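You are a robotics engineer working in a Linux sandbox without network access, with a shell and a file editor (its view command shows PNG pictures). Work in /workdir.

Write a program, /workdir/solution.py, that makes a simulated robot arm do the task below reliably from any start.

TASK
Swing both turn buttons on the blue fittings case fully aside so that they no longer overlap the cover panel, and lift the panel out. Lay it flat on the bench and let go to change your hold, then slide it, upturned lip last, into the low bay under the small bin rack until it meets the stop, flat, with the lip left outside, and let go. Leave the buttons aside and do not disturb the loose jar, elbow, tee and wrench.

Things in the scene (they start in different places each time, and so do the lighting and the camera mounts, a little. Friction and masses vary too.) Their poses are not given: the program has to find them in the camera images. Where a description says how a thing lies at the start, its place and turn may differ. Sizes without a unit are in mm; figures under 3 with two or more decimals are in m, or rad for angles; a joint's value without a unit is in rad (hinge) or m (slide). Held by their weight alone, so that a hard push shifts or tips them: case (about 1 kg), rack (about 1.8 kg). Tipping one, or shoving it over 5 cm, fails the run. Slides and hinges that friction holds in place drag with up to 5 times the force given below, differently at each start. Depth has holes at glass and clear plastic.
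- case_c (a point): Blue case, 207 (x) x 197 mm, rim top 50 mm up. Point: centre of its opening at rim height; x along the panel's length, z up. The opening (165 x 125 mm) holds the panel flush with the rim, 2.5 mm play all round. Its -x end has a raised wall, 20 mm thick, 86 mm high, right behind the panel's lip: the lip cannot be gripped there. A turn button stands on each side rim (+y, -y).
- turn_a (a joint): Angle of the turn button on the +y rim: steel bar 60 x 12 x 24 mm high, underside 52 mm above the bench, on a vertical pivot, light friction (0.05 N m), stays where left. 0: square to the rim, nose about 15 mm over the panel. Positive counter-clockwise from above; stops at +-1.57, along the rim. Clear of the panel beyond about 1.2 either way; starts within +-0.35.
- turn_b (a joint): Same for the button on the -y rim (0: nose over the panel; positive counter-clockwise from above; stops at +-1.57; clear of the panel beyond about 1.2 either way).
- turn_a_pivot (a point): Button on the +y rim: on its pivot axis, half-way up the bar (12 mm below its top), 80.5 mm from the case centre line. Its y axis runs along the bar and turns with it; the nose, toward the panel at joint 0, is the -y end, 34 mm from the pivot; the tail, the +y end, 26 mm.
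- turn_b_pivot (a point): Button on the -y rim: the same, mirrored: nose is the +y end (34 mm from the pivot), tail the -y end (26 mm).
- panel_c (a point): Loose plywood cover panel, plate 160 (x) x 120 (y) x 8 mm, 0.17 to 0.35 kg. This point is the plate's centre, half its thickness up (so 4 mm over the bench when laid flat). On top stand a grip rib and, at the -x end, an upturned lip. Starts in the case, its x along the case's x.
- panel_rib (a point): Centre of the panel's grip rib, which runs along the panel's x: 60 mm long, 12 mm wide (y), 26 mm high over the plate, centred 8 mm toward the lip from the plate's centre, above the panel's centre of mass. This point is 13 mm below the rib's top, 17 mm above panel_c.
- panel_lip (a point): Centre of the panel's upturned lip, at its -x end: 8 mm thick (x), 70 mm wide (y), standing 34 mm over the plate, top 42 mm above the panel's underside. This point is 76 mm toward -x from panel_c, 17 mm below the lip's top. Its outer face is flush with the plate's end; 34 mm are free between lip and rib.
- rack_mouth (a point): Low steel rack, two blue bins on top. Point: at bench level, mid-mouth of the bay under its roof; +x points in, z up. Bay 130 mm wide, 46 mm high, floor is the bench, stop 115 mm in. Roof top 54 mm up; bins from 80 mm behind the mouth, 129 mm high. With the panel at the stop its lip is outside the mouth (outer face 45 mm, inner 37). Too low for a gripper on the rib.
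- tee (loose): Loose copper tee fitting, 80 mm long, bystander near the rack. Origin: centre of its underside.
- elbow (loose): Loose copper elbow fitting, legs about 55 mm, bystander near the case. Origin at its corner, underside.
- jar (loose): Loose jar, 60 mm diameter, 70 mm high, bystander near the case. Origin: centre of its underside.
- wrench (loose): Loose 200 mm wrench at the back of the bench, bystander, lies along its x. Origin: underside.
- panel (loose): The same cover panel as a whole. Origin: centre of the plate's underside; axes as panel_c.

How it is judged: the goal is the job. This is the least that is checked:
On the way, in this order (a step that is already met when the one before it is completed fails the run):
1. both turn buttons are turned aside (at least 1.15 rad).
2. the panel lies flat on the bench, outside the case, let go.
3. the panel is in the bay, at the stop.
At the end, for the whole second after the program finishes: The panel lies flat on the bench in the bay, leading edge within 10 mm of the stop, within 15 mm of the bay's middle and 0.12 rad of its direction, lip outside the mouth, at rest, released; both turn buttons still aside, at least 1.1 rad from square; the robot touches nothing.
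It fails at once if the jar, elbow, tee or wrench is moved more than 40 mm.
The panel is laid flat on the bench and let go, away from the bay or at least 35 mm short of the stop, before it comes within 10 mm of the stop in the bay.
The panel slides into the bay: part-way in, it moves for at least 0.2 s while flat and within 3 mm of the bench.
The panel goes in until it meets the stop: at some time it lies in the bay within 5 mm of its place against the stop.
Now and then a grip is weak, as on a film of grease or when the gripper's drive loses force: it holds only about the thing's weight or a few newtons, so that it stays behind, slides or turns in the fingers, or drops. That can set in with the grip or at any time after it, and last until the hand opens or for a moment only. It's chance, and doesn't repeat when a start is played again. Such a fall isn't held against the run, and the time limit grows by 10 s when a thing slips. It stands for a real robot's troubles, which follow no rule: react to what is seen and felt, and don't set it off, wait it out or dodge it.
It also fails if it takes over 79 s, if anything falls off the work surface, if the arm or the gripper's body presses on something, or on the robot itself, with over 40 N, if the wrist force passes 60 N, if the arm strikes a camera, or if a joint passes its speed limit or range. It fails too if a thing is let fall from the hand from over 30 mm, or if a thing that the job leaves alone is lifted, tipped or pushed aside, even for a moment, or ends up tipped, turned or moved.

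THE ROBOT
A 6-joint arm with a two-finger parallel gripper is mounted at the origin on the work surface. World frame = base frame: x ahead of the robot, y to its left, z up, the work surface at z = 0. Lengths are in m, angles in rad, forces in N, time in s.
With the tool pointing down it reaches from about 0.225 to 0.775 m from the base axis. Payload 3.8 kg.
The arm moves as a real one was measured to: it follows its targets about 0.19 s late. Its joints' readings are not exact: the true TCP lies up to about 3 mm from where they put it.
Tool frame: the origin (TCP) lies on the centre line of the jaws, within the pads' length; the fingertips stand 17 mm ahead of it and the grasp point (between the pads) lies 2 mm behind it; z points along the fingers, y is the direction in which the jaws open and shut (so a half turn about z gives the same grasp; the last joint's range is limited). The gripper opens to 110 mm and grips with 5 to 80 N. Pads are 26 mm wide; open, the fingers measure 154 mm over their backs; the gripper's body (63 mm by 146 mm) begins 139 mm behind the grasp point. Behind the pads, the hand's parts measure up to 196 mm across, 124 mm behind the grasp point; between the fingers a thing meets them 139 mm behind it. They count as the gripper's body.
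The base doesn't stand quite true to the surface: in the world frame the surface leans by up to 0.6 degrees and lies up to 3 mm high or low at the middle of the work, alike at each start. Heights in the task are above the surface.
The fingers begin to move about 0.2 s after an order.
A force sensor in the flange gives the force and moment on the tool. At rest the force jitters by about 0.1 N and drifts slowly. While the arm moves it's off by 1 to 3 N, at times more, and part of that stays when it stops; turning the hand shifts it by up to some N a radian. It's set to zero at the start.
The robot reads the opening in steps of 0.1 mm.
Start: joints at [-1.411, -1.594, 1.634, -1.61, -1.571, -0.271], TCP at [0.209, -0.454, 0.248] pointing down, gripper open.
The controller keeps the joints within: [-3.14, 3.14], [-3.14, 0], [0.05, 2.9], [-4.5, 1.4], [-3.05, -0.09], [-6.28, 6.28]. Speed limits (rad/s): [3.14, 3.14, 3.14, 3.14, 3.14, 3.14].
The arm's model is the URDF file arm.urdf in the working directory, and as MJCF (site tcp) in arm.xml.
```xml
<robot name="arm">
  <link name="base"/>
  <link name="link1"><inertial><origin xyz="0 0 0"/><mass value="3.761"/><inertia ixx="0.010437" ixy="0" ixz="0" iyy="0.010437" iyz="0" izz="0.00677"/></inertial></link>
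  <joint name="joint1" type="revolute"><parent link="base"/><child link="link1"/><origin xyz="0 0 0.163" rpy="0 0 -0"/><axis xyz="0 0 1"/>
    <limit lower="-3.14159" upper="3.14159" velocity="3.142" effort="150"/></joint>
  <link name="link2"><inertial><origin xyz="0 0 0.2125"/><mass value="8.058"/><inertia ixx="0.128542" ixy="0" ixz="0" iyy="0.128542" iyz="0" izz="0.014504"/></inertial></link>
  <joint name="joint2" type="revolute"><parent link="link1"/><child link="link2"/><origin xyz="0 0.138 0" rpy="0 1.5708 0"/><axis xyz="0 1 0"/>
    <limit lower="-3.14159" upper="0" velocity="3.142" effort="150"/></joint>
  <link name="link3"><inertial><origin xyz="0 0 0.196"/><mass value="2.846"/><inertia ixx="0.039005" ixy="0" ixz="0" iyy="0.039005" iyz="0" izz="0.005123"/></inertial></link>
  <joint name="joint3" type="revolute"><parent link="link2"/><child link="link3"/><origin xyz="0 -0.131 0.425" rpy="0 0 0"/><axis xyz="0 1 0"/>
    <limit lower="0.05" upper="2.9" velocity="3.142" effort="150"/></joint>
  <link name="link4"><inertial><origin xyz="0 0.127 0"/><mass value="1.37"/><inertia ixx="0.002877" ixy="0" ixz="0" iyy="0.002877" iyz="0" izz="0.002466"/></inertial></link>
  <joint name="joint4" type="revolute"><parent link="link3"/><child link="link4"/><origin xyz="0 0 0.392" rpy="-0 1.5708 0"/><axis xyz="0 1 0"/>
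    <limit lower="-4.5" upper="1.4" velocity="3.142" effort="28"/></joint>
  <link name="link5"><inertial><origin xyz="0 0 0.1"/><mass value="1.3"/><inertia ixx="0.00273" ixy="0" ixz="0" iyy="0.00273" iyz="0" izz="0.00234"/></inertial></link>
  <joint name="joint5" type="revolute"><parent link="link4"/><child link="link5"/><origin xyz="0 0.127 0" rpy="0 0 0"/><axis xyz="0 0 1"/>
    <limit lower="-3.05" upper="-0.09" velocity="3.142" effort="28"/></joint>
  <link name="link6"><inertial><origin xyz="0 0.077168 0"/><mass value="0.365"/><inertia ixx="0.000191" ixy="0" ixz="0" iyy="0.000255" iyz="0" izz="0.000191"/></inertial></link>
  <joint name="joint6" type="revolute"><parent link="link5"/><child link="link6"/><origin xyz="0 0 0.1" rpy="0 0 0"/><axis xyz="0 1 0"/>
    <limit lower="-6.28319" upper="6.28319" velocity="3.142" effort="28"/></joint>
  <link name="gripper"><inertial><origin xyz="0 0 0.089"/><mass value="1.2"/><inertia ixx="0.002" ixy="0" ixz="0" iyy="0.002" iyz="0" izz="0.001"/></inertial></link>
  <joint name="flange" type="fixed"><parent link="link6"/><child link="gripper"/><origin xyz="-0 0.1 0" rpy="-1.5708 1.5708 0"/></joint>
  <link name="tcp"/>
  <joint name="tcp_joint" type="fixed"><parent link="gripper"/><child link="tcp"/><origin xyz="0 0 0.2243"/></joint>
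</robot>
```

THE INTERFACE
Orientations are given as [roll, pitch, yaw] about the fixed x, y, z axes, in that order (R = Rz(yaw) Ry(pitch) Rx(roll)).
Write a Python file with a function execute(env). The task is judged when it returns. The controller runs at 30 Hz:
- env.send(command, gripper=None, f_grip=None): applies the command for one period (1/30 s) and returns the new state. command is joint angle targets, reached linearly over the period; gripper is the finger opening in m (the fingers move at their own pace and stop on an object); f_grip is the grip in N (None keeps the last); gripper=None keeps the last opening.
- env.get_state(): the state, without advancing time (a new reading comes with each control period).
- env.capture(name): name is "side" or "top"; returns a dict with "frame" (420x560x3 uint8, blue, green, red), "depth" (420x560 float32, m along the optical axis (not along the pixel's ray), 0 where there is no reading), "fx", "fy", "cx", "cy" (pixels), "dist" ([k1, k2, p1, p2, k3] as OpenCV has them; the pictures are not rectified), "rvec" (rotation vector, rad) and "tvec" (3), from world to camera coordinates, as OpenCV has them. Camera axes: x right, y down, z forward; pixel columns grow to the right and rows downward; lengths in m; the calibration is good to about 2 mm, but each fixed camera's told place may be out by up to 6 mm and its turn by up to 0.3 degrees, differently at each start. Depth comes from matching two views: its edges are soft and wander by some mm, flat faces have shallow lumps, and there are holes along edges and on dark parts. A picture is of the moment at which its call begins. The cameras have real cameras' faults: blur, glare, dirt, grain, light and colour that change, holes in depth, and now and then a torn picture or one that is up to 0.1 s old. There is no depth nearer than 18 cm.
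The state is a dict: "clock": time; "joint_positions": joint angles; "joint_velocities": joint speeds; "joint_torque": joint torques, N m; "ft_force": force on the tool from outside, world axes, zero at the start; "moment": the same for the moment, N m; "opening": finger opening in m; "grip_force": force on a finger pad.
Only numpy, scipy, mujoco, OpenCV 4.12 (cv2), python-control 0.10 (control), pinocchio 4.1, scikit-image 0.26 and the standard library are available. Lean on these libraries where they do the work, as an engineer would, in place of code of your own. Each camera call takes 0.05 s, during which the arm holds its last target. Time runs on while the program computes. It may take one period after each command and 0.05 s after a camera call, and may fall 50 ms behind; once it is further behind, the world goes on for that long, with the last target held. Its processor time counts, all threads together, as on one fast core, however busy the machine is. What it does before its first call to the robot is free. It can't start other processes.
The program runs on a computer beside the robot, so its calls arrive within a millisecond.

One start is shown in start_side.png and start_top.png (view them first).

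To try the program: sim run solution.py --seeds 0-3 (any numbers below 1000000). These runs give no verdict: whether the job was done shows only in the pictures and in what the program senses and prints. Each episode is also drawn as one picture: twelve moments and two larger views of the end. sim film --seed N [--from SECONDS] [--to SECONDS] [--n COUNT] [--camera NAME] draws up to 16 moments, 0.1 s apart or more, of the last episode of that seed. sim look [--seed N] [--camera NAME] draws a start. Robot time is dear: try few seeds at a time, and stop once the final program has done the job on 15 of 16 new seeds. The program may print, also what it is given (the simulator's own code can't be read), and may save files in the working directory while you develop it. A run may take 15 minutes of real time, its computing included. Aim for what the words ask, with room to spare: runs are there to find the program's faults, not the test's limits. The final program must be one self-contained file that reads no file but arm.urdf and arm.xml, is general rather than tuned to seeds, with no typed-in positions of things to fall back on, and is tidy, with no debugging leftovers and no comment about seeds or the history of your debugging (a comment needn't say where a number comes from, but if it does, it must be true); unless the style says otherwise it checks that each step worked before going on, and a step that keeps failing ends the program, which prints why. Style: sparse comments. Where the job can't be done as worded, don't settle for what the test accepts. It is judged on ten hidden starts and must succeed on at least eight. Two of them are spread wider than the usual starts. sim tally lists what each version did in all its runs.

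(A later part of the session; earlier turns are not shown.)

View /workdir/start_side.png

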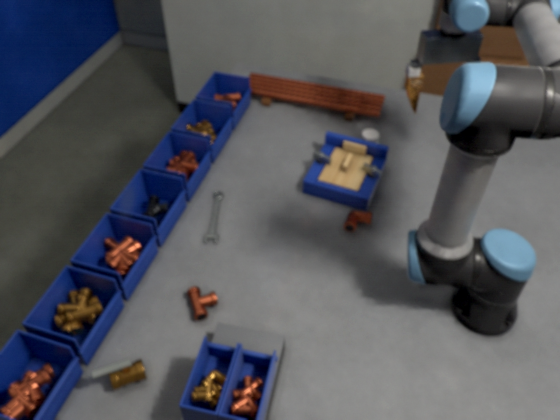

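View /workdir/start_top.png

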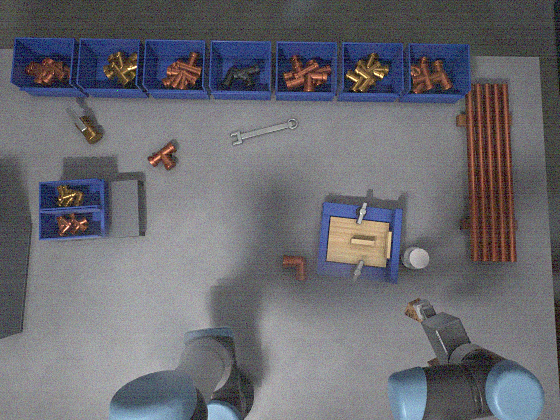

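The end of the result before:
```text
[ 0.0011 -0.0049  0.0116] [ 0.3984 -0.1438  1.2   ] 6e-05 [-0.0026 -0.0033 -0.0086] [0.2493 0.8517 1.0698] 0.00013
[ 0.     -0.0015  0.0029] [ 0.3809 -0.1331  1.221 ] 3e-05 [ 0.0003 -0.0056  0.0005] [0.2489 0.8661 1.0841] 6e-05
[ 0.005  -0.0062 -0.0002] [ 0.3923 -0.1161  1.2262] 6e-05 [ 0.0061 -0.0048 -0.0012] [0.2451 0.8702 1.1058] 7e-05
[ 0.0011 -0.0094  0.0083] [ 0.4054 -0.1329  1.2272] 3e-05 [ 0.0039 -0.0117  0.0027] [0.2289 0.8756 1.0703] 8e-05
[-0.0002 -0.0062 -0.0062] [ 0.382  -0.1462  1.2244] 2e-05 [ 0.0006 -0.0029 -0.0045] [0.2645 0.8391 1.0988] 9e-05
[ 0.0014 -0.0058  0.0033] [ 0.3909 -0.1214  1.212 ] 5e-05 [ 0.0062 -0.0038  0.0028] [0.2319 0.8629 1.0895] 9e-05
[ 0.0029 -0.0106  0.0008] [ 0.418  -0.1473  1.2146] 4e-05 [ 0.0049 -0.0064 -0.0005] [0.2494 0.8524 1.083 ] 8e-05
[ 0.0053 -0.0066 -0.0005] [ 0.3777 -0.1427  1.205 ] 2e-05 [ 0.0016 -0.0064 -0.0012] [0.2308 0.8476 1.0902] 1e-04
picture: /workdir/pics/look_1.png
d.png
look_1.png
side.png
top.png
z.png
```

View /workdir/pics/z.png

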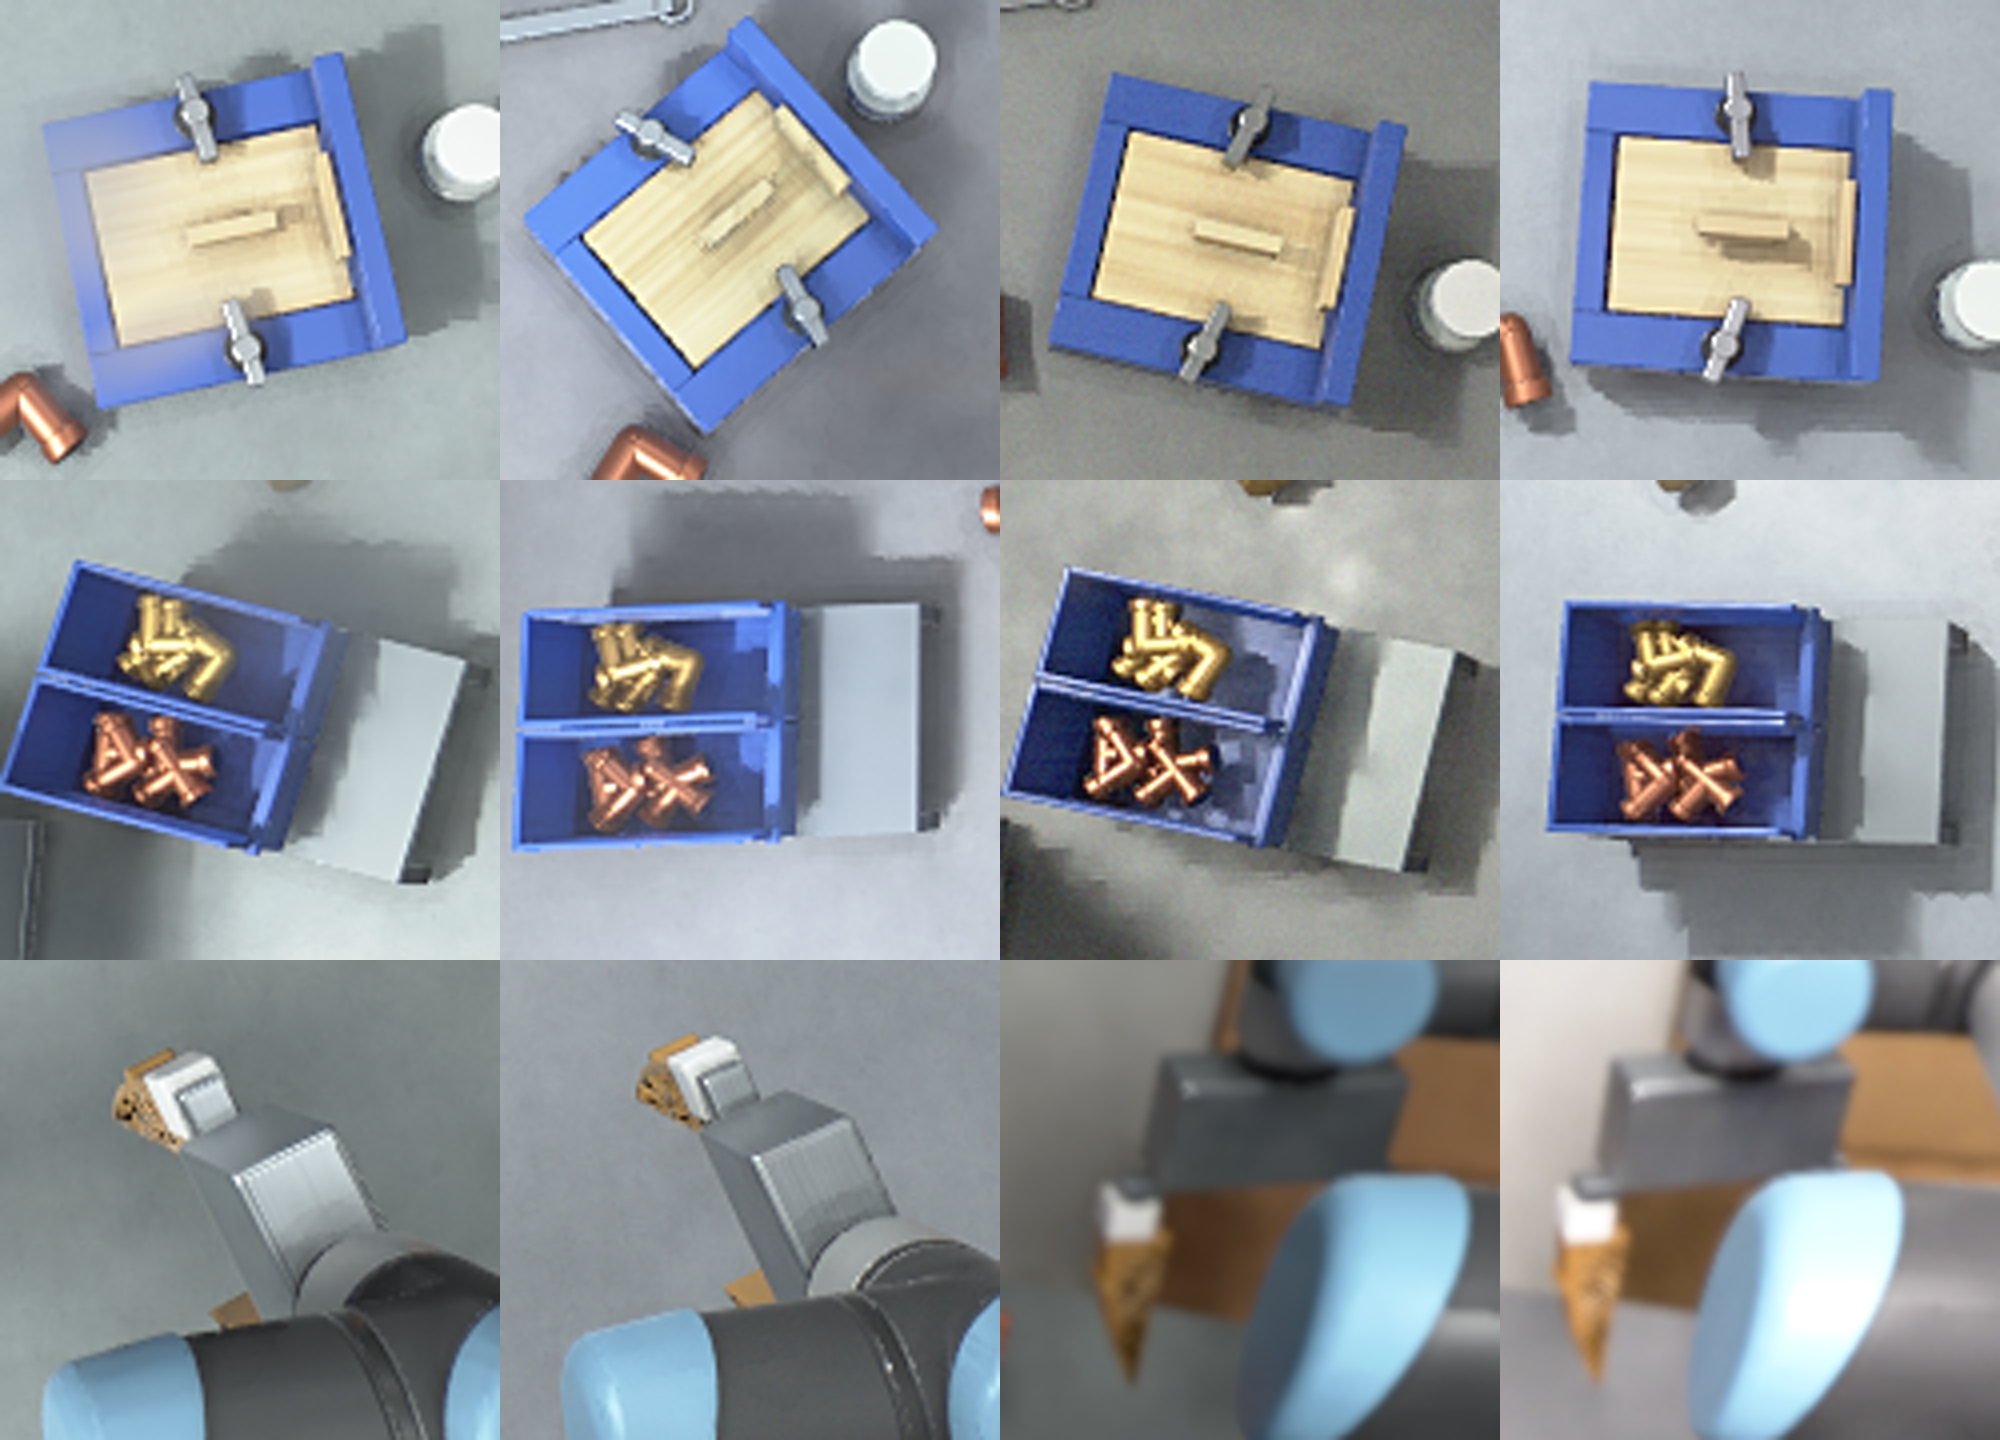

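```bash
cd /workdir; cat > p0.py <<'E'
import pickle,numpy as np,cv2,warnings
from scipy import ndimage as ndi
np.set_printoptions(precision=4,suppress=True)
def rz(a): return np.array([[np.cos(a),-np.sin(a),0],[np.sin(a),np.cos(a),0],[0,0,1]])
class View:
    def __init__(s,shots):
        c=shots[0];s.c=c
        s.img=np.median([x['frame'] for x in shots],0).astype(np.float32)
        dep=np.array([x['depth'] for x in shots]);dep[dep==0]=np.nan
        with warnings.catch_warnings():
            warnings.simplefilter('ignore');dep=np.nanmedian(dep,0)
        s.R=cv2.Rodrigues(c['rvec'])[0];v,u=np.mgrid[:420,:560]
        s.P=(np.dstack([(u-c['cx'])/c['fx']*dep,(v-c['cy'])/c['fy']*dep,dep])-c['tvec'])@s.R
        P=s.P.reshape(-1,3);P=P[(abs(P[:,2])<.03)&(P[:,0]>.1)&(P[:,0]<.7)&(abs(P[:,1])<.6)]
        A=np.c_[P[:,:2],np.ones(len(P))];m=np.ones(len(P),bool)
        for t in(.01,.005,.004):
            w=np.linalg.lstsq(A[m],P[m,2],rcond=None)[0];m=abs(P[:,2]-A@w)<t
        s.w=w;s.h=s.P[...,2]-s.P[...,:2]@w[:2]-w[2]
    def px(s,p):
        p=p.copy();p[...,2]+=p[...,:2]@s.w[:2]+s.w[2];q=p@s.R.T+s.c['tvec']
        return (q[...,:2]/q[...,2:]*[s.c['fx'],s.c['fy']]+[s.c['cx'],s.c['cy']]).astype(np.float32)
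    def ortho(s,im,pose,z,xs,ys):
        X,Y=np.meshgrid(xs,ys);p=np.dstack([X,Y,X*0+z])@rz(pose[2]).T+[pose[0],pose[1],0]
        return cv2.remap(im,s.px(p),None,cv2.INTER_CUBIC)
if __name__=='__main__':
  rows=[]
  for i in range(8):
    V=View(pickle.load(open(f'data/s{i}.pkl','rb'))['top'])
    g=np.median(V.img[abs(V.h)<.004],0);im=V.img/g;warm=(im[...,2]-im[...,0])/(im.sum(2)+.1)
    m=ndi.binary_opening((abs(V.h-.054)<.008)&(abs(warm)<.06),iterations=2);L,n=ndi.label(m)
    k=np.argmax(np.bincount(L.ravel())[1:])+1;p=V.P[L==k][:,:2]
    c,sz,a=cv2.minAreaRect(p.astype(np.float32)*1000);c=np.array(c)/1000;a=np.radians(a)
    b=V.P[(V.h>.09)&(V.h<.14)&(np.linalg.norm(V.P[...,:2]-c,axis=2)<.15)][:,:2].mean(0)-c
    a+=np.round((np.arctan2(b[1],b[0])-a)/(np.pi/2))*np.pi/2
    pose=np.r_[c-.04*np.array([np.cos(a),np.sin(a)]),a];print(pose,sz,g)
    xs=np.arange(-.03,.27,.0005);ys=np.arange(.1,-.1,-.0005)
    if i in(1,3,5,7):
        o=[V.ortho(V.img,pose,z,xs,ys) for z in(.054,.129)]
        o.append(cv2.applyColorMap(np.clip(V.ortho(np.nan_to_num(V.h).astype(np.float32),pose,.12,xs,ys)/.14*255,0,255).astype(np.uint8),cv2.COLORMAP_TURBO))
        for x in o: x[::20,::20]=(0,0,255);x[200,::4]=(0,255,0);x[::4,60]=(0,255,0)
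        rows.append(np.hstack(o))
  cv2.imwrite('pics/r.png',np.vstack(rows))
E
python3 p0.py
```

View /workdir/pics/r.png

```text
[0.4866 0.2808 1.3335] (75.66329193115234, 144.28570556640625) [174.5 174.  163. ]
[0.3989 0.207  1.5592] (76.7232894897461, 147.26937866210938) [174.  165.5 159.5]
[0.4988 0.2673 1.3957] (80.27999877929688, 153.28868103027344) [131.5 135.  133.5]
[0.5085 0.1906 1.5867] (152.12789916992188, 77.13021850585938) [172.  168.  161.5]
[0.4779 0.2817 1.5159] (76.10636901855469, 145.9049530029297) [160. 163. 156.]
[0.5402 0.2246 1.4266] (78.45965576171875, 145.55567932128906) [203. 184. 171.]
[0.4707 0.2944 1.7603] (150.81655883789062, 78.05902099609375) [155.  155.5 154.5]
[0.5731 0.2992 1.7468] (155.40151977539062, 77.61048889160156) [156.5 156.5 157. ]
[ WARN:0@2.034] global loadsave.cpp:1063 imwrite_ Unsupported depth image for selected encoder is fallbacked to CV_8U.
```

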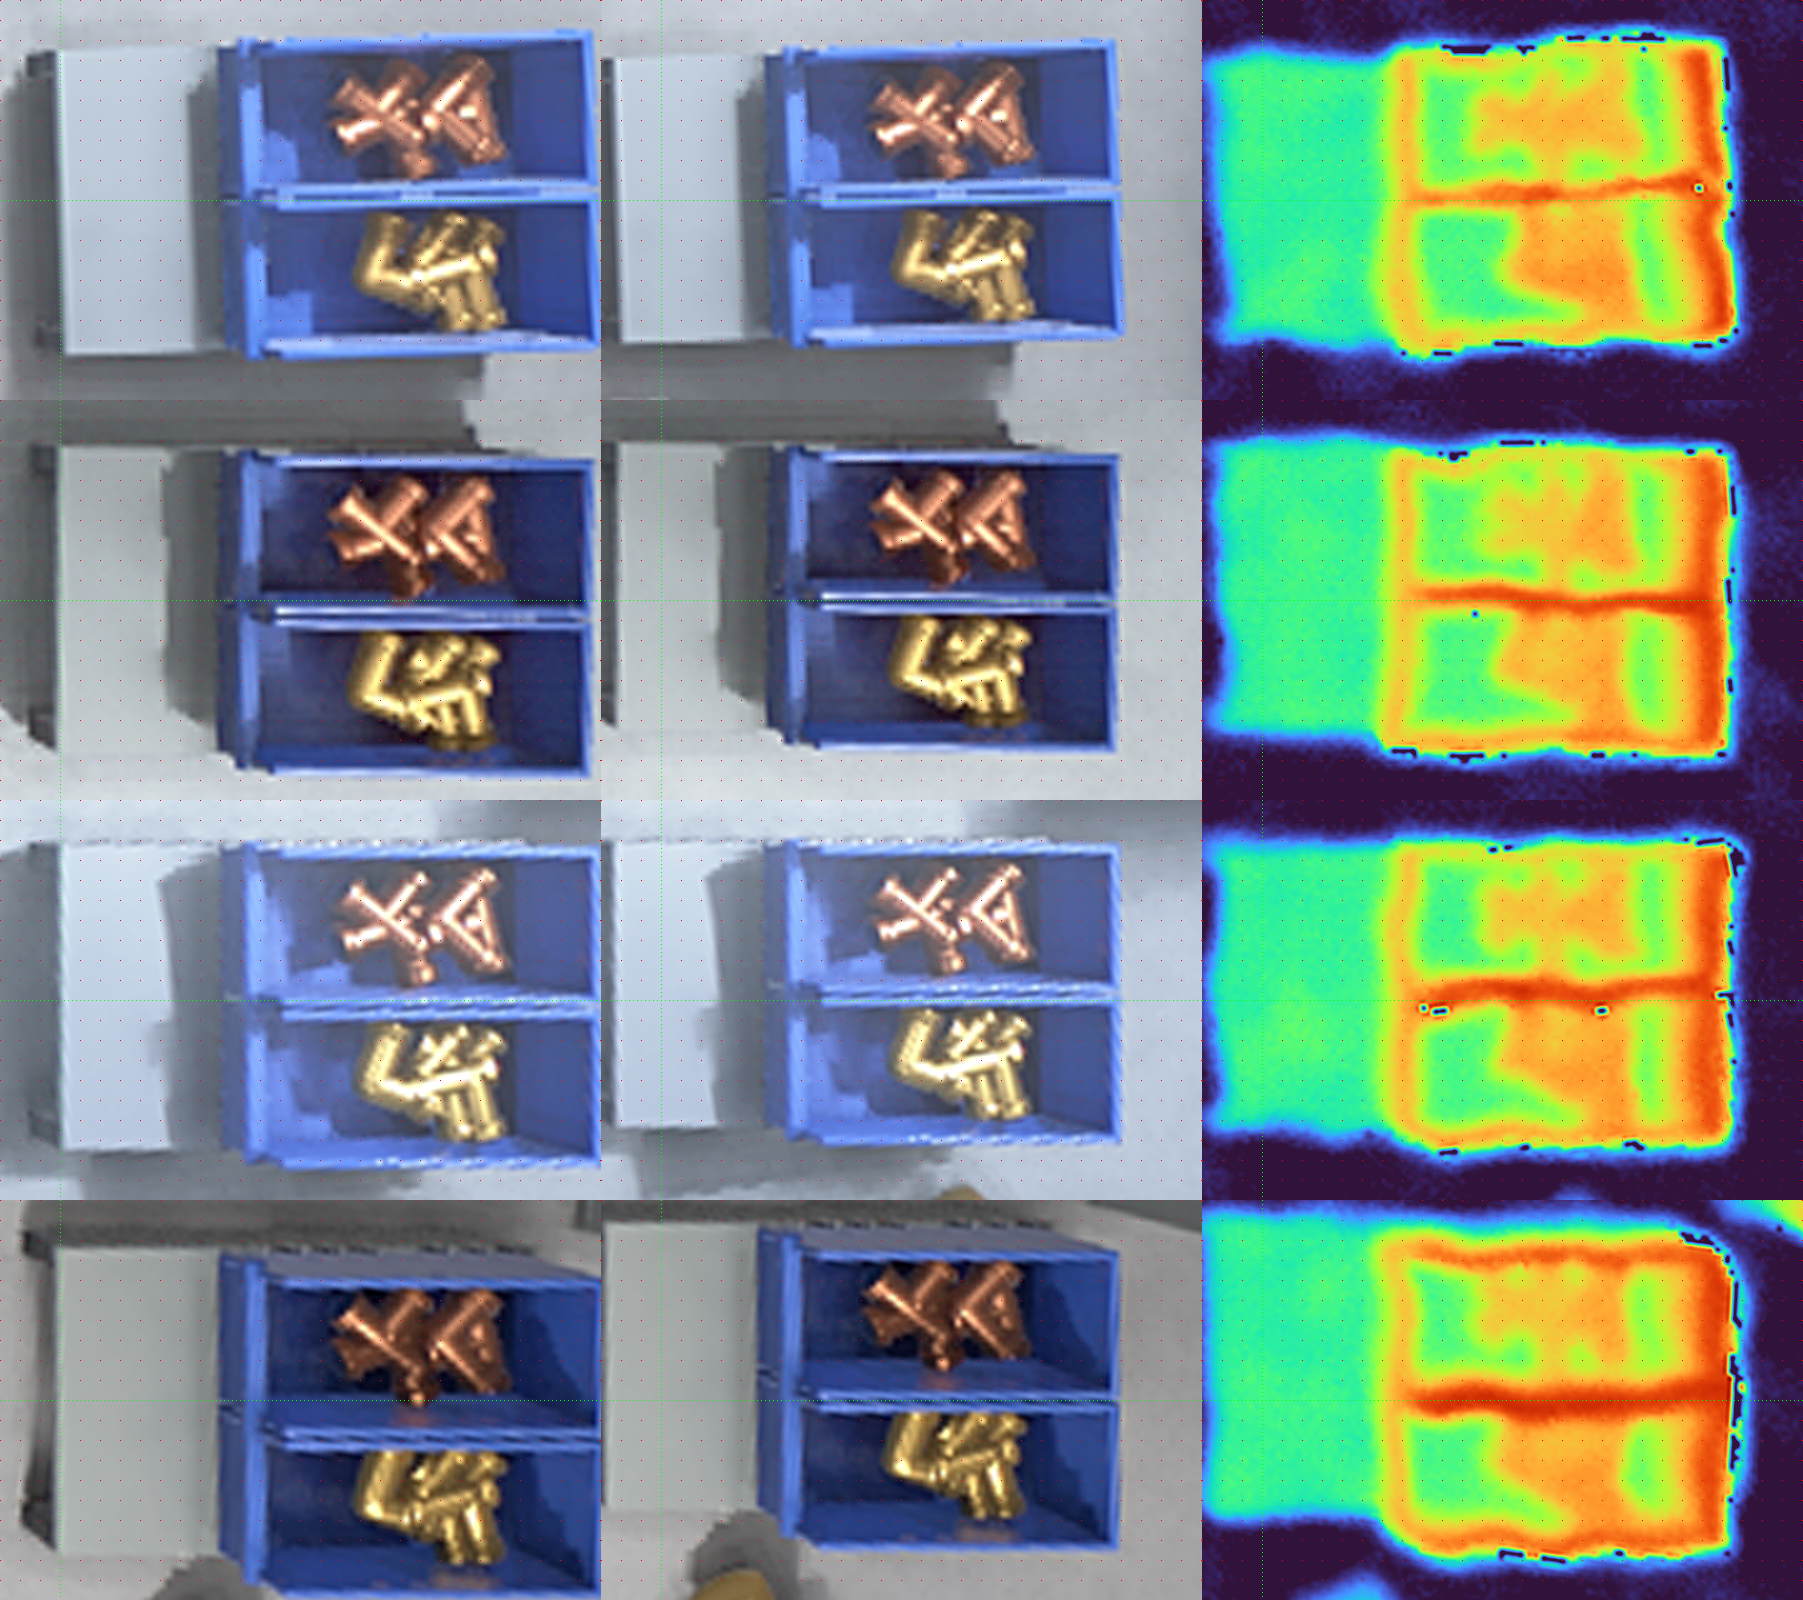

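```bash
cd /workdir; cat > a_vis.py <<'E'
"""Unlatch the fittings case, lift its cover panel out and stow it in the bay under the bin rack."""
from collections import deque

import cv2
import mujoco
import numpy as np
from scipy import ndimage as ndi
from scipy.spatial.transform import Rotation

cv2.setNumThreads(1)

# Sizes in m, each in the frame of its own part.
RIM, WALL_TOP, CASE_X, CASE_Y = 0.050, 0.086, (-0.1025, 0.1045), 0.0985
PIVOT_Y, BAR_TOP, BAR_WIDTH = 0.0805, 0.076, 0.012
PLATE_X, PLATE_Y, PLATE_TOP = 0.080, 0.060, 0.008
RIB_X, RIB_WIDTH, RIB_TOP = -0.008, 0.012, 0.034
LIP_X, LIP_THICK, LIP_TOP = -0.076, 0.008, 0.042
ROOF_TOP, ROOF_Y, STOP_X = 0.054, 0.077, 0.115
BINS_X, BINS_Y, BINS_TOP = (0.080, 0.230), 0.074, 0.129
FINGERTIP = 0.017
UP = np.array([0.0, 0.0, 1.0])


class Failure(Exception):
    pass


def pose(x=0.0, y=0.0, z=0.0, yaw=0.0):
    c, s = np.cos(yaw), np.sin(yaw)
    return np.array([[c, -s, 0, x], [s, c, 0, y], [0, 0, 1, z], [0, 0, 0, 1.0]])


def apply(T, points):
    return np.asarray(points) @ T[:3, :3].T + T[:3, 3]


def local(T, points):
    return (np.asarray(points) - T[:3, 3]) @ T[:3, :3]


def yaw_of(T):
    return np.arctan2(T[1, 0], T[0, 0])


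def tilt_of(T):
    return np.arccos(min(abs(T[2, 2]), 1.0))


def fit_plane(points, gates):
    """Coefficients of z = a x + b y + c, dropping outliers through narrowing gates."""
    A = np.c_[points[:, :2], np.ones(len(points))]
    keep = np.ones(len(points), bool)
    for gate in gates:
        plane = np.linalg.lstsq(A[keep], points[keep, 2], rcond=None)[0]
        keep = abs(points[:, 2] - A @ plane) < gate
    return plane


def rectangle(points):
    """Centre, length, width and long-side direction of the smallest enclosing rectangle."""
    centre, (a, b), angle = cv2.minAreaRect((points[:, :2] * 1000).astype(np.float32))
    return np.array(centre) / 1000, max(a, b) / 1000, min(a, b) / 1000, np.radians(angle + 90 * (b > a))


def blobs(mask, least):
    labels, _ = ndi.label(mask)
    sizes = np.bincount(labels.ravel())
    return [labels == k for k in np.argsort(-sizes) if k and sizes[k] >= least]


def opened(mask, size):
    return cv2.morphologyEx(mask.astype(np.uint8), cv2.MORPH_OPEN, np.ones((size, size), np.uint8)) > 0


class View:
    """Merged pictures of one camera. Its coordinates are the camera's x and y, and height over the bench."""

    def __init__(self, shots, bench=None):
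        cam = shots[0]
        self.R, self.t = cv2.Rodrigues(np.asarray(cam["rvec"], float))[0], np.ravel(cam["tvec"])
        self.focal, self.centre = np.array([cam["fx"], cam["fy"]]), np.array([cam["cx"], cam["cy"]])
        self.eye = -self.R.T @ self.t

        frames = np.array([s["frame"] for s in shots])
        image = (frames.sum(0, dtype=np.float32) - frames.max(0) - frames.min(0)) / (len(shots) - 2)
        depths = np.array([s["depth"] for s in shots])
        count = (depths > 0).sum(0)
        depth = depths.sum(0) / np.maximum(count, 1)
        depth[(count < 2) | (depths.max(0) - depth > 0.03)] = np.nan
        v, u = np.indices(depth.shape)
        rays = np.dstack([(u - cam["cx"]) / cam["fx"], (v - cam["cy"]) / cam["fy"], np.ones(depth.shape)])
        self.rays = (rays.reshape(-1, 3) @ self.R).reshape(rays.shape)
        self.points = self.eye + self.rays * depth[..., None]

        if bench is None:
            sample = self.points[::3, ::3].reshape(-1, 3)
            sample = sample[(abs(sample[:, 2]) < 0.03) & (np.hypot(sample[:, 0], sample[:, 1]) < 0.8)]
            bench = fit_plane(sample, (0.01, 0.005, 0.004, 0.004))
        self.bench = bench
        self.points[..., 2] -= self.points[..., 0] * bench[0] + self.points[..., 1] * bench[1] + bench[2]
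        self.height = self.points[..., 2]

        image /= np.median(image[::4, ::4][abs(self.height[::4, ::4]) < 0.004], 0)  # the bench is grey
        self.grey = (image[..., 0] + image[..., 1] + image[..., 2]) / 3
        self.warmth = image[..., 2] - image[..., 0]
        b, g, r = cv2.split(cv2.GaussianBlur(image, (0, 0), 0.8))
        self.tint = (r - b) / (r + g + b + 0.1)
        self.blue = self.tint < -0.07
        self.wood = (self.tint > 0.04) & (g - b > 0.35 * (r - b))

    def sample(self, image, points):
        points = points + (points[..., :2] @ self.bench[:2] + self.bench[2])[..., None] * UP
        seen = points @ self.R.T + self.t
        pixels = seen[..., :2] / seen[..., 2:] * self.focal + self.centre
        return ndi.map_coordinates(image, [pixels[..., 1], pixels[..., 0]], order=1, cval=np.nan)

    def on_plane(self, mask, T):
        """Where the masked pixels' rays meet the xy plane of T, in the frame of T."""
        rays = self.rays[mask]
        rays = (rays - (rays[:, :2] @ self.bench[:2])[:, None] * UP) @ T[:3, :3]
        eye = local(T, self.eye - (self.eye[:2] @ self.bench[:2] + self.bench[2]) * UP)
        return eye - rays * eye[2] / rays[:, 2:]

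    def fit_outline(self, T, faces):
        """Shift and turn T in its plane to fit upright faces to edges. Also gives the share that fits.

        A face is (start, end, bottom, top, image), counter-clockwise, with the image brighter inside.
        """
        for reach in (0.012, 0.007, 0.005):
            steps = np.arange(-reach, reach + 1e-6, 0.0005)
            eye = local(T, self.eye)
            rows, gaps, weights = [], [], []
            for start, end, bottom, top, image in faces:
                along = np.subtract(end, start)
                length = np.linalg.norm(along)
                normal = np.array([along[1], -along[0], 0]) / length
                z = bottom if (eye[:2] - start) @ normal[:2] > 0 else top
                line = np.linspace([*start, z], [*end, z], int(length / 0.003) + 2)
                profiles = self.sample(image, apply(T, line[:, None] + steps[:, None] * normal))
                fall = np.nan_to_num(-ndi.gaussian_filter1d(profiles, 2.5, axis=1, order=1, mode="nearest"))
                rows.append(np.c_[np.tile(normal[:2], (len(line), 1)), np.cross(line, normal)[:, 2]])
                gaps.append(steps[fall.argmax(1)])
                weights.append(np.clip(fall.max(1) / 0.012, 0, 1) ** 2)
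            self.dbg = [round(float(np.median(g)) * 1000, 1) for g in gaps]  #DBG
            A, gap, weight = np.vstack(rows), np.concatenate(gaps), np.concatenate(weights)
            change = np.zeros(3)
            for scale in (0.008, 0.004, 0.002, 0.0015, 0.0015):
                w = np.sqrt(weight / (1 + ((gap - A @ change) / scale) ** 2))
                change = np.linalg.lstsq(A * w[:, None], gap * w, rcond=None)[0]
            T = T @ pose(change[0], change[1], 0, change[2])
        return T, np.mean((abs(gap - A @ change) < 0.003) & (weight > 0.1))

    def match_heights(self, T, patches):
        """How much of the level patches (x0, x1, y0, y1, z) the depth confirms, 0 to 1."""
        shares = []
        for x0, x1, y0, y1, z in patches:
            x, y = np.meshgrid(np.linspace(x0, x1, 8), np.linspace(y0, y1, 8))
            points = apply(T, np.dstack([x, y, np.full_like(x, z)]))
            shares.append(np.mean(abs(self.sample(self.height, points) - points[..., 2]) < 0.012))
        return np.mean(shares)


def find_panel(view):
    """Pose of the panel (origin under the plate's centre), level or not; None if it is not in plain view."""
    x, y, warmth = PLATE_X, PLATE_Y, np.maximum(view.warmth, -0.1)
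    faces = [(a, b, 0, PLATE_TOP, warmth) for a, b in (
        ((-x, -y), (x, -y)), ((x, -y), (x, y)), ((x, y), (-x, y)), ((-x, y), (-x, 0.045)), ((-x, -0.045), (-x, -y)))]
    patches = [(LIP_X - 0.001, LIP_X + 0.001, -0.025, 0.025, LIP_TOP - 0.008), (0.06, 0.074, -0.025, 0.025, PLATE_TOP),
               (RIB_X - 0.026, RIB_X + 0.026, -0.002, 0.002, RIB_TOP - 0.004)]
    found = []
    for blob in blobs(opened(view.wood & ~(view.height > 0.2), 5), 1200):
        points = view.points[blob & (view.height > -0.01)]
        if len(points) < 800:
            continue
        a, b, c = fit_plane(points, (0.012, 0.007, 0.004, 0.003, 0.003))
        T = pose(z=c)
        if np.hypot(a, b) > 0.05:
            T[:3, :3] = Rotation.align_vectors([[-a, -b, 1]], [UP])[0].as_matrix()
        else:
            top = points[:, :2].mean(0) @ [a, b] + c
            T[2, 3] = next((rest for rest in (PLATE_TOP, RIM) if abs(top - rest) < 0.004), top)
        centre, _, _, angle = rectangle(view.on_plane(blob, T))
        turns = [T @ pose(*centre, -PLATE_TOP, angle + k * np.pi / 2) for k in range(4)]
        T, fit = view.fit_outline(max(turns, key=lambda P: view.match_heights(P, patches)), faces)
        print('   panel', view.dbg, round(fit, 2), view.match_heights(T, patches).round(2), np.hypot(a, b).round(3), (points[:, :2].mean(0) @ [a, b] + c).round(4), T[:3, 3].round(4), yaw_of(T).round(4))  #DBG
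        if fit > 0.55 and view.match_heights(T, patches) > 0.5:
            found.append((fit, T))
    return max(found, key=lambda f: f[0])[1] if found else None


def find_case(view, guess):
    (x0, x1), y, blueness = CASE_X, CASE_Y, np.maximum(-view.warmth, 0)
    T, fit = view.fit_outline(pose(*guess[:2, 3], 0, yaw_of(guess)), [
        ((x0 + 0.03, -y), (x1, -y), 0, RIM, blueness), ((x1, -y), (x1, y), 0, RIM, blueness),
        ((x1, y), (x0 + 0.03, y), 0, RIM, blueness), ((x0, y), (x0, -y), 0, WALL_TOP, blueness)])
    print('   case', view.dbg, round(fit, 2), T[:3, 3].round(4), yaw_of(T).round(4))  #DBG
    return T if fit > 0.5 else None


def find_rack(view):
    """Pose of the bay's mouth: a grey roof with blue bins behind it."""
    (x0, x1), y, blueness = BINS_X, BINS_Y, np.maximum(-view.warmth, 0)
    faces = [((0, ROOF_Y), (0, -ROOF_Y), ROOF_TOP, ROOF_TOP, view.grey)] + [
        (a, b, ROOF_TOP, BINS_TOP, blueness) for a, b in (
            ((x0, y), (x0, -y)), ((x0 + 0.02, -y), (x1, -y)), ((x1, -y), (x1, y)), ((x1, y), (x0 + 0.02, y)))]
    bins = view.points[view.blue & (view.height > 0.07) & (view.height < 0.14)]
    found = []
    for blob in blobs(opened((abs(view.height - ROOF_TOP) < 0.009) & (abs(view.tint) < 0.07), 5), 500):
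        centre, length, width, angle = rectangle(view.points[blob])
        if abs(length - 2 * ROOF_Y) > 0.03 or abs(width - x0) > 0.03:
            continue
        sides = [pose(*centre, 0, angle + s * np.pi / 2) @ pose(-width / 2) for s in (1, -1)]
        T = max(sides, key=lambda P: np.all(abs(local(P, bins)[:, :2] - [(x0 + x1) / 2, 0]) < y, 1).sum())
        T, fit = view.fit_outline(view.fit_outline(T, faces)[0], faces)
        print('   rack', view.dbg, round(fit, 2), T[:3, 3].round(4), yaw_of(T).round(4))  #DBG
        if fit > 0.45:
            found.append((fit, T))
    return max(found, key=lambda f: f[0])[1] if found else None


def button_pose(case, side, angle):
    return case @ pose(0, side * PIVOT_Y, 0, angle)


def button_angle(view, case, side):
    """Angle of the bar on the +y (side 1) or -y (side -1) rim: where the picture is steel grey and raised."""
    angles = np.arange(-1.65, 1.66, 0.025)
    x, y = np.meshgrid(np.linspace(-0.005, 0.005, 5), side * np.r_[-0.033:-0.013:0.002, 0.015:0.026:0.002])
    bar = np.c_[x.ravel(), y.ravel(), np.full(x.size, BAR_TOP - 0.004)]
    points = np.array([apply(button_pose(case, side, a), bar) for a in angles])
    steel = np.exp(-(view.sample(view.tint, points) / 0.08) ** 2)
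    raised = np.exp(-((view.sample(view.height, points) - BAR_TOP) / 0.018) ** 2)
    score = ndi.gaussian_filter1d(np.nan_to_num(steel).mean(1) * np.nan_to_num(raised).mean(1), 2, mode="nearest")
    print('   button', side, angles[score.argmax()].round(3), score.max().round(2), np.median(score).round(2))  #DBG
    return angles[score.argmax()] if score.max() > 0.15 else None
E
cat > t1.py <<'E'
from a_vis import *
import pickle,time
rows=[]
for i in range(8):
    d=pickle.load(open(f'data/s{i}.pkl','rb'))['top'];t=time.process_time()
    V=View(d[:6]);t1=time.process_time();P=find_panel(V);C=find_case(V,P);R=find_rack(V);A=[button_angle(V,C,s) for s in(1,-1)]
    print(i,t1-t,time.process_time()-t1,local(C,P[:3,3]))
    im=np.mean([x['frame'] for x in d],0)
    x,y=np.meshgrid(np.arange(-.12,.12,.0005),np.arange(.12,-.12,-.0005));p=apply(C,np.dstack([x,y,x*0+.076]))
    o=np.dstack([V.sample(im[...,k],p) for k in range(3)]).astype(np.uint8).copy()
    for s,a in zip((1,-1),A):
        for yy in(-.034,0,.026):
            q=apply(button_pose(np.eye(4),s,a),[0,s*yy,0]);cv2.circle(o,(int(240+q[0]*2000),int(240-q[1]*2000)),2,(0,0,255),-1)
    rows.append(o)
cv2.imwrite('pics/r.png',np.vstack([np.hstack(rows[:4]),np.hstack(rows[4:])]))
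E
python3 t1.py
```

View /workdir/pics/r.png

```text
   panel [-0.5, -0.0, -0.5, -1.0, -0.5] 0.97 1.0 0.019 0.0488 [ 0.5336 -0.174   0.042 ] 1.7724
   case [-1.5, -1.5, -1.5, -1.5] 0.97 [ 0.5349 -0.1751  0.    ] 1.7723
   rack [-0.5, -0.5, 0.5, -1.5, 0.5] 1.0 [0.4849 0.2798 0.    ] 1.3174
   button 1 0.15 0.38 0.04
   button -1 0.05 0.4 0.04
0 0.13424375999999993 0.16152122000000002 [0.00141987 0.00101897 0.042     ]
   panel [-0.5, -0.0, -0.5, -0.5, -0.5] 0.96 1.0 0.008 0.0497 [ 0.5768 -0.1794  0.042 ] 2.2597
   case [-1.0, -1.5, -1.0, -1.5] 0.97 [ 0.5779 -0.1805  0.    ] 2.2626
   rack [-0.0, -0.0, 1.0, -0.5, 1.0] 0.99 [0.3997 0.2069 0.    ] 1.5869
   button 1 -0.25 0.48 0.03
   button -1 0.275 0.49 0.05
1 0.10177042999999997 0.1554913200000001 [0.00148917 0.00016494 0.042     ]
   panel [-0.5, 0.2, -0.0, 1.0, 0.5] 0.98 1.0 0.014 0.0504 [ 0.5922 -0.2323  0.042 ] 1.3617
   case [-2.3, -0.0, -3.0, -0.0] 0.91 [ 0.5938 -0.2344  0.    ] 1.3618
   rack [0.5, -0.0, 1.5, 0.5, 1.5] 1.0 [0.4979 0.2687 0.    ] 1.3937
   button 1 -0.3 0.52 0.04
   button -1 -0.3 0.47 0.05
2 0.07163605999999989 0.1744640700000002 [0.00168209 0.00198232 0.042     ]
   panel [-0.0, -0.0, -0.0, 0.5, -1.0] 0.96 0.98 0.007 0.0493 [ 0.5463 -0.2246  0.042 ] 1.5262
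   case [-1.5, -1.5, -2.0, -1.0] 0.96 [ 0.5466 -0.225   0.    ] 1.5253
   rack [-0.0, -0.5, -0.0, -0.5, -0.0] 1.0 [0.5087 0.1892 0.    ] 1.5762
   button 1 -0.35 0.46 0.02
   button -1 0.05 0.35 0.02
3 0.03953532000000015 0.1724494299999999 [0.00042268 0.00036905 0.042     ]
   panel [-0.0, -0.0, -0.0, -0.0, -0.0] 0.96 1.0 0.012 0.0505 [ 0.5507 -0.2117  0.042 ] 1.3576
   case [-1.0, -0.0, -1.5, -0.0] 0.98 [ 0.5511 -0.2129  0.    ] 1.3587
   rack [1.0, -0.5, 1.0, 0.5, 1.0] 0.99 [0.4781 0.2817 0.    ] 1.5535
   button 1 -0.125 0.52 0.03
   button -1 -0.275 0.39 0.03
4 0.0434124800000002 0.14476873999999995 [0.00115399 0.00068302 0.042     ]
   panel [-0.5, -0.0, -0.5, -1.0, -0.5] 0.96 0.99 0.011 0.0496 [ 0.527  -0.3035  0.042 ] 1.1788
   case [-2.0, -1.0, -2.5, -1.0] 0.9 [ 0.5277 -0.3041  0.    ] 1.1798
   rack [-0.0, -0.0, 0.5, -0.5, 0.5] 0.98 [0.539  0.2247 0.    ] 1.4327
   button 1 0.35 0.47 0.03
   button -1 -0.3 0.42 0.04
5 0.061565270000000005 0.13123878000000033 [0.00023585 0.00084188 0.042     ]
   panel [0.5, -0.0, -0.0, -0.0, -0.0] 0.96 1.0 0.019 0.0505 [ 0.5102 -0.2567  0.042 ] 1.8797
   case [-0.5, -1.5, -0.5, -1.0] 0.98 [ 0.511  -0.2586  0.    ] 1.8805
   rack [1.0, -0.5, -0.0, 0.5, -0.5] 1.0 [0.4715 0.2934 0.    ] 1.7463
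   button 1 -0.2 0.53 0.03
   button -1 -0.1 0.48 0.03
6 0.04515665000000002 0.15884505999999998 [0.00202482 0.00019531 0.042     ]
   panel [-0.0, -0.3, 0.5, -0.5, -0.5] 0.96 1.0 0.009 0.0502 [ 0.4574 -0.3749  0.042 ] 1.608
   case [-0.5, -3.5, -0.5, -2.0] 0.74 [ 0.4568 -0.3761  0.    ] 1.6061
   rack [1.0, -0.5, 1.0, -0.0, 1.0] 1.0 [0.574 0.298 0.   ] 1.7475
   button 1 0.15 0.54 0.03
   button -1 0.05 0.43 0.02
7 0.0578184300000002 0.14406703000000043 [ 0.00112352 -0.00062067  0.042     ]
```

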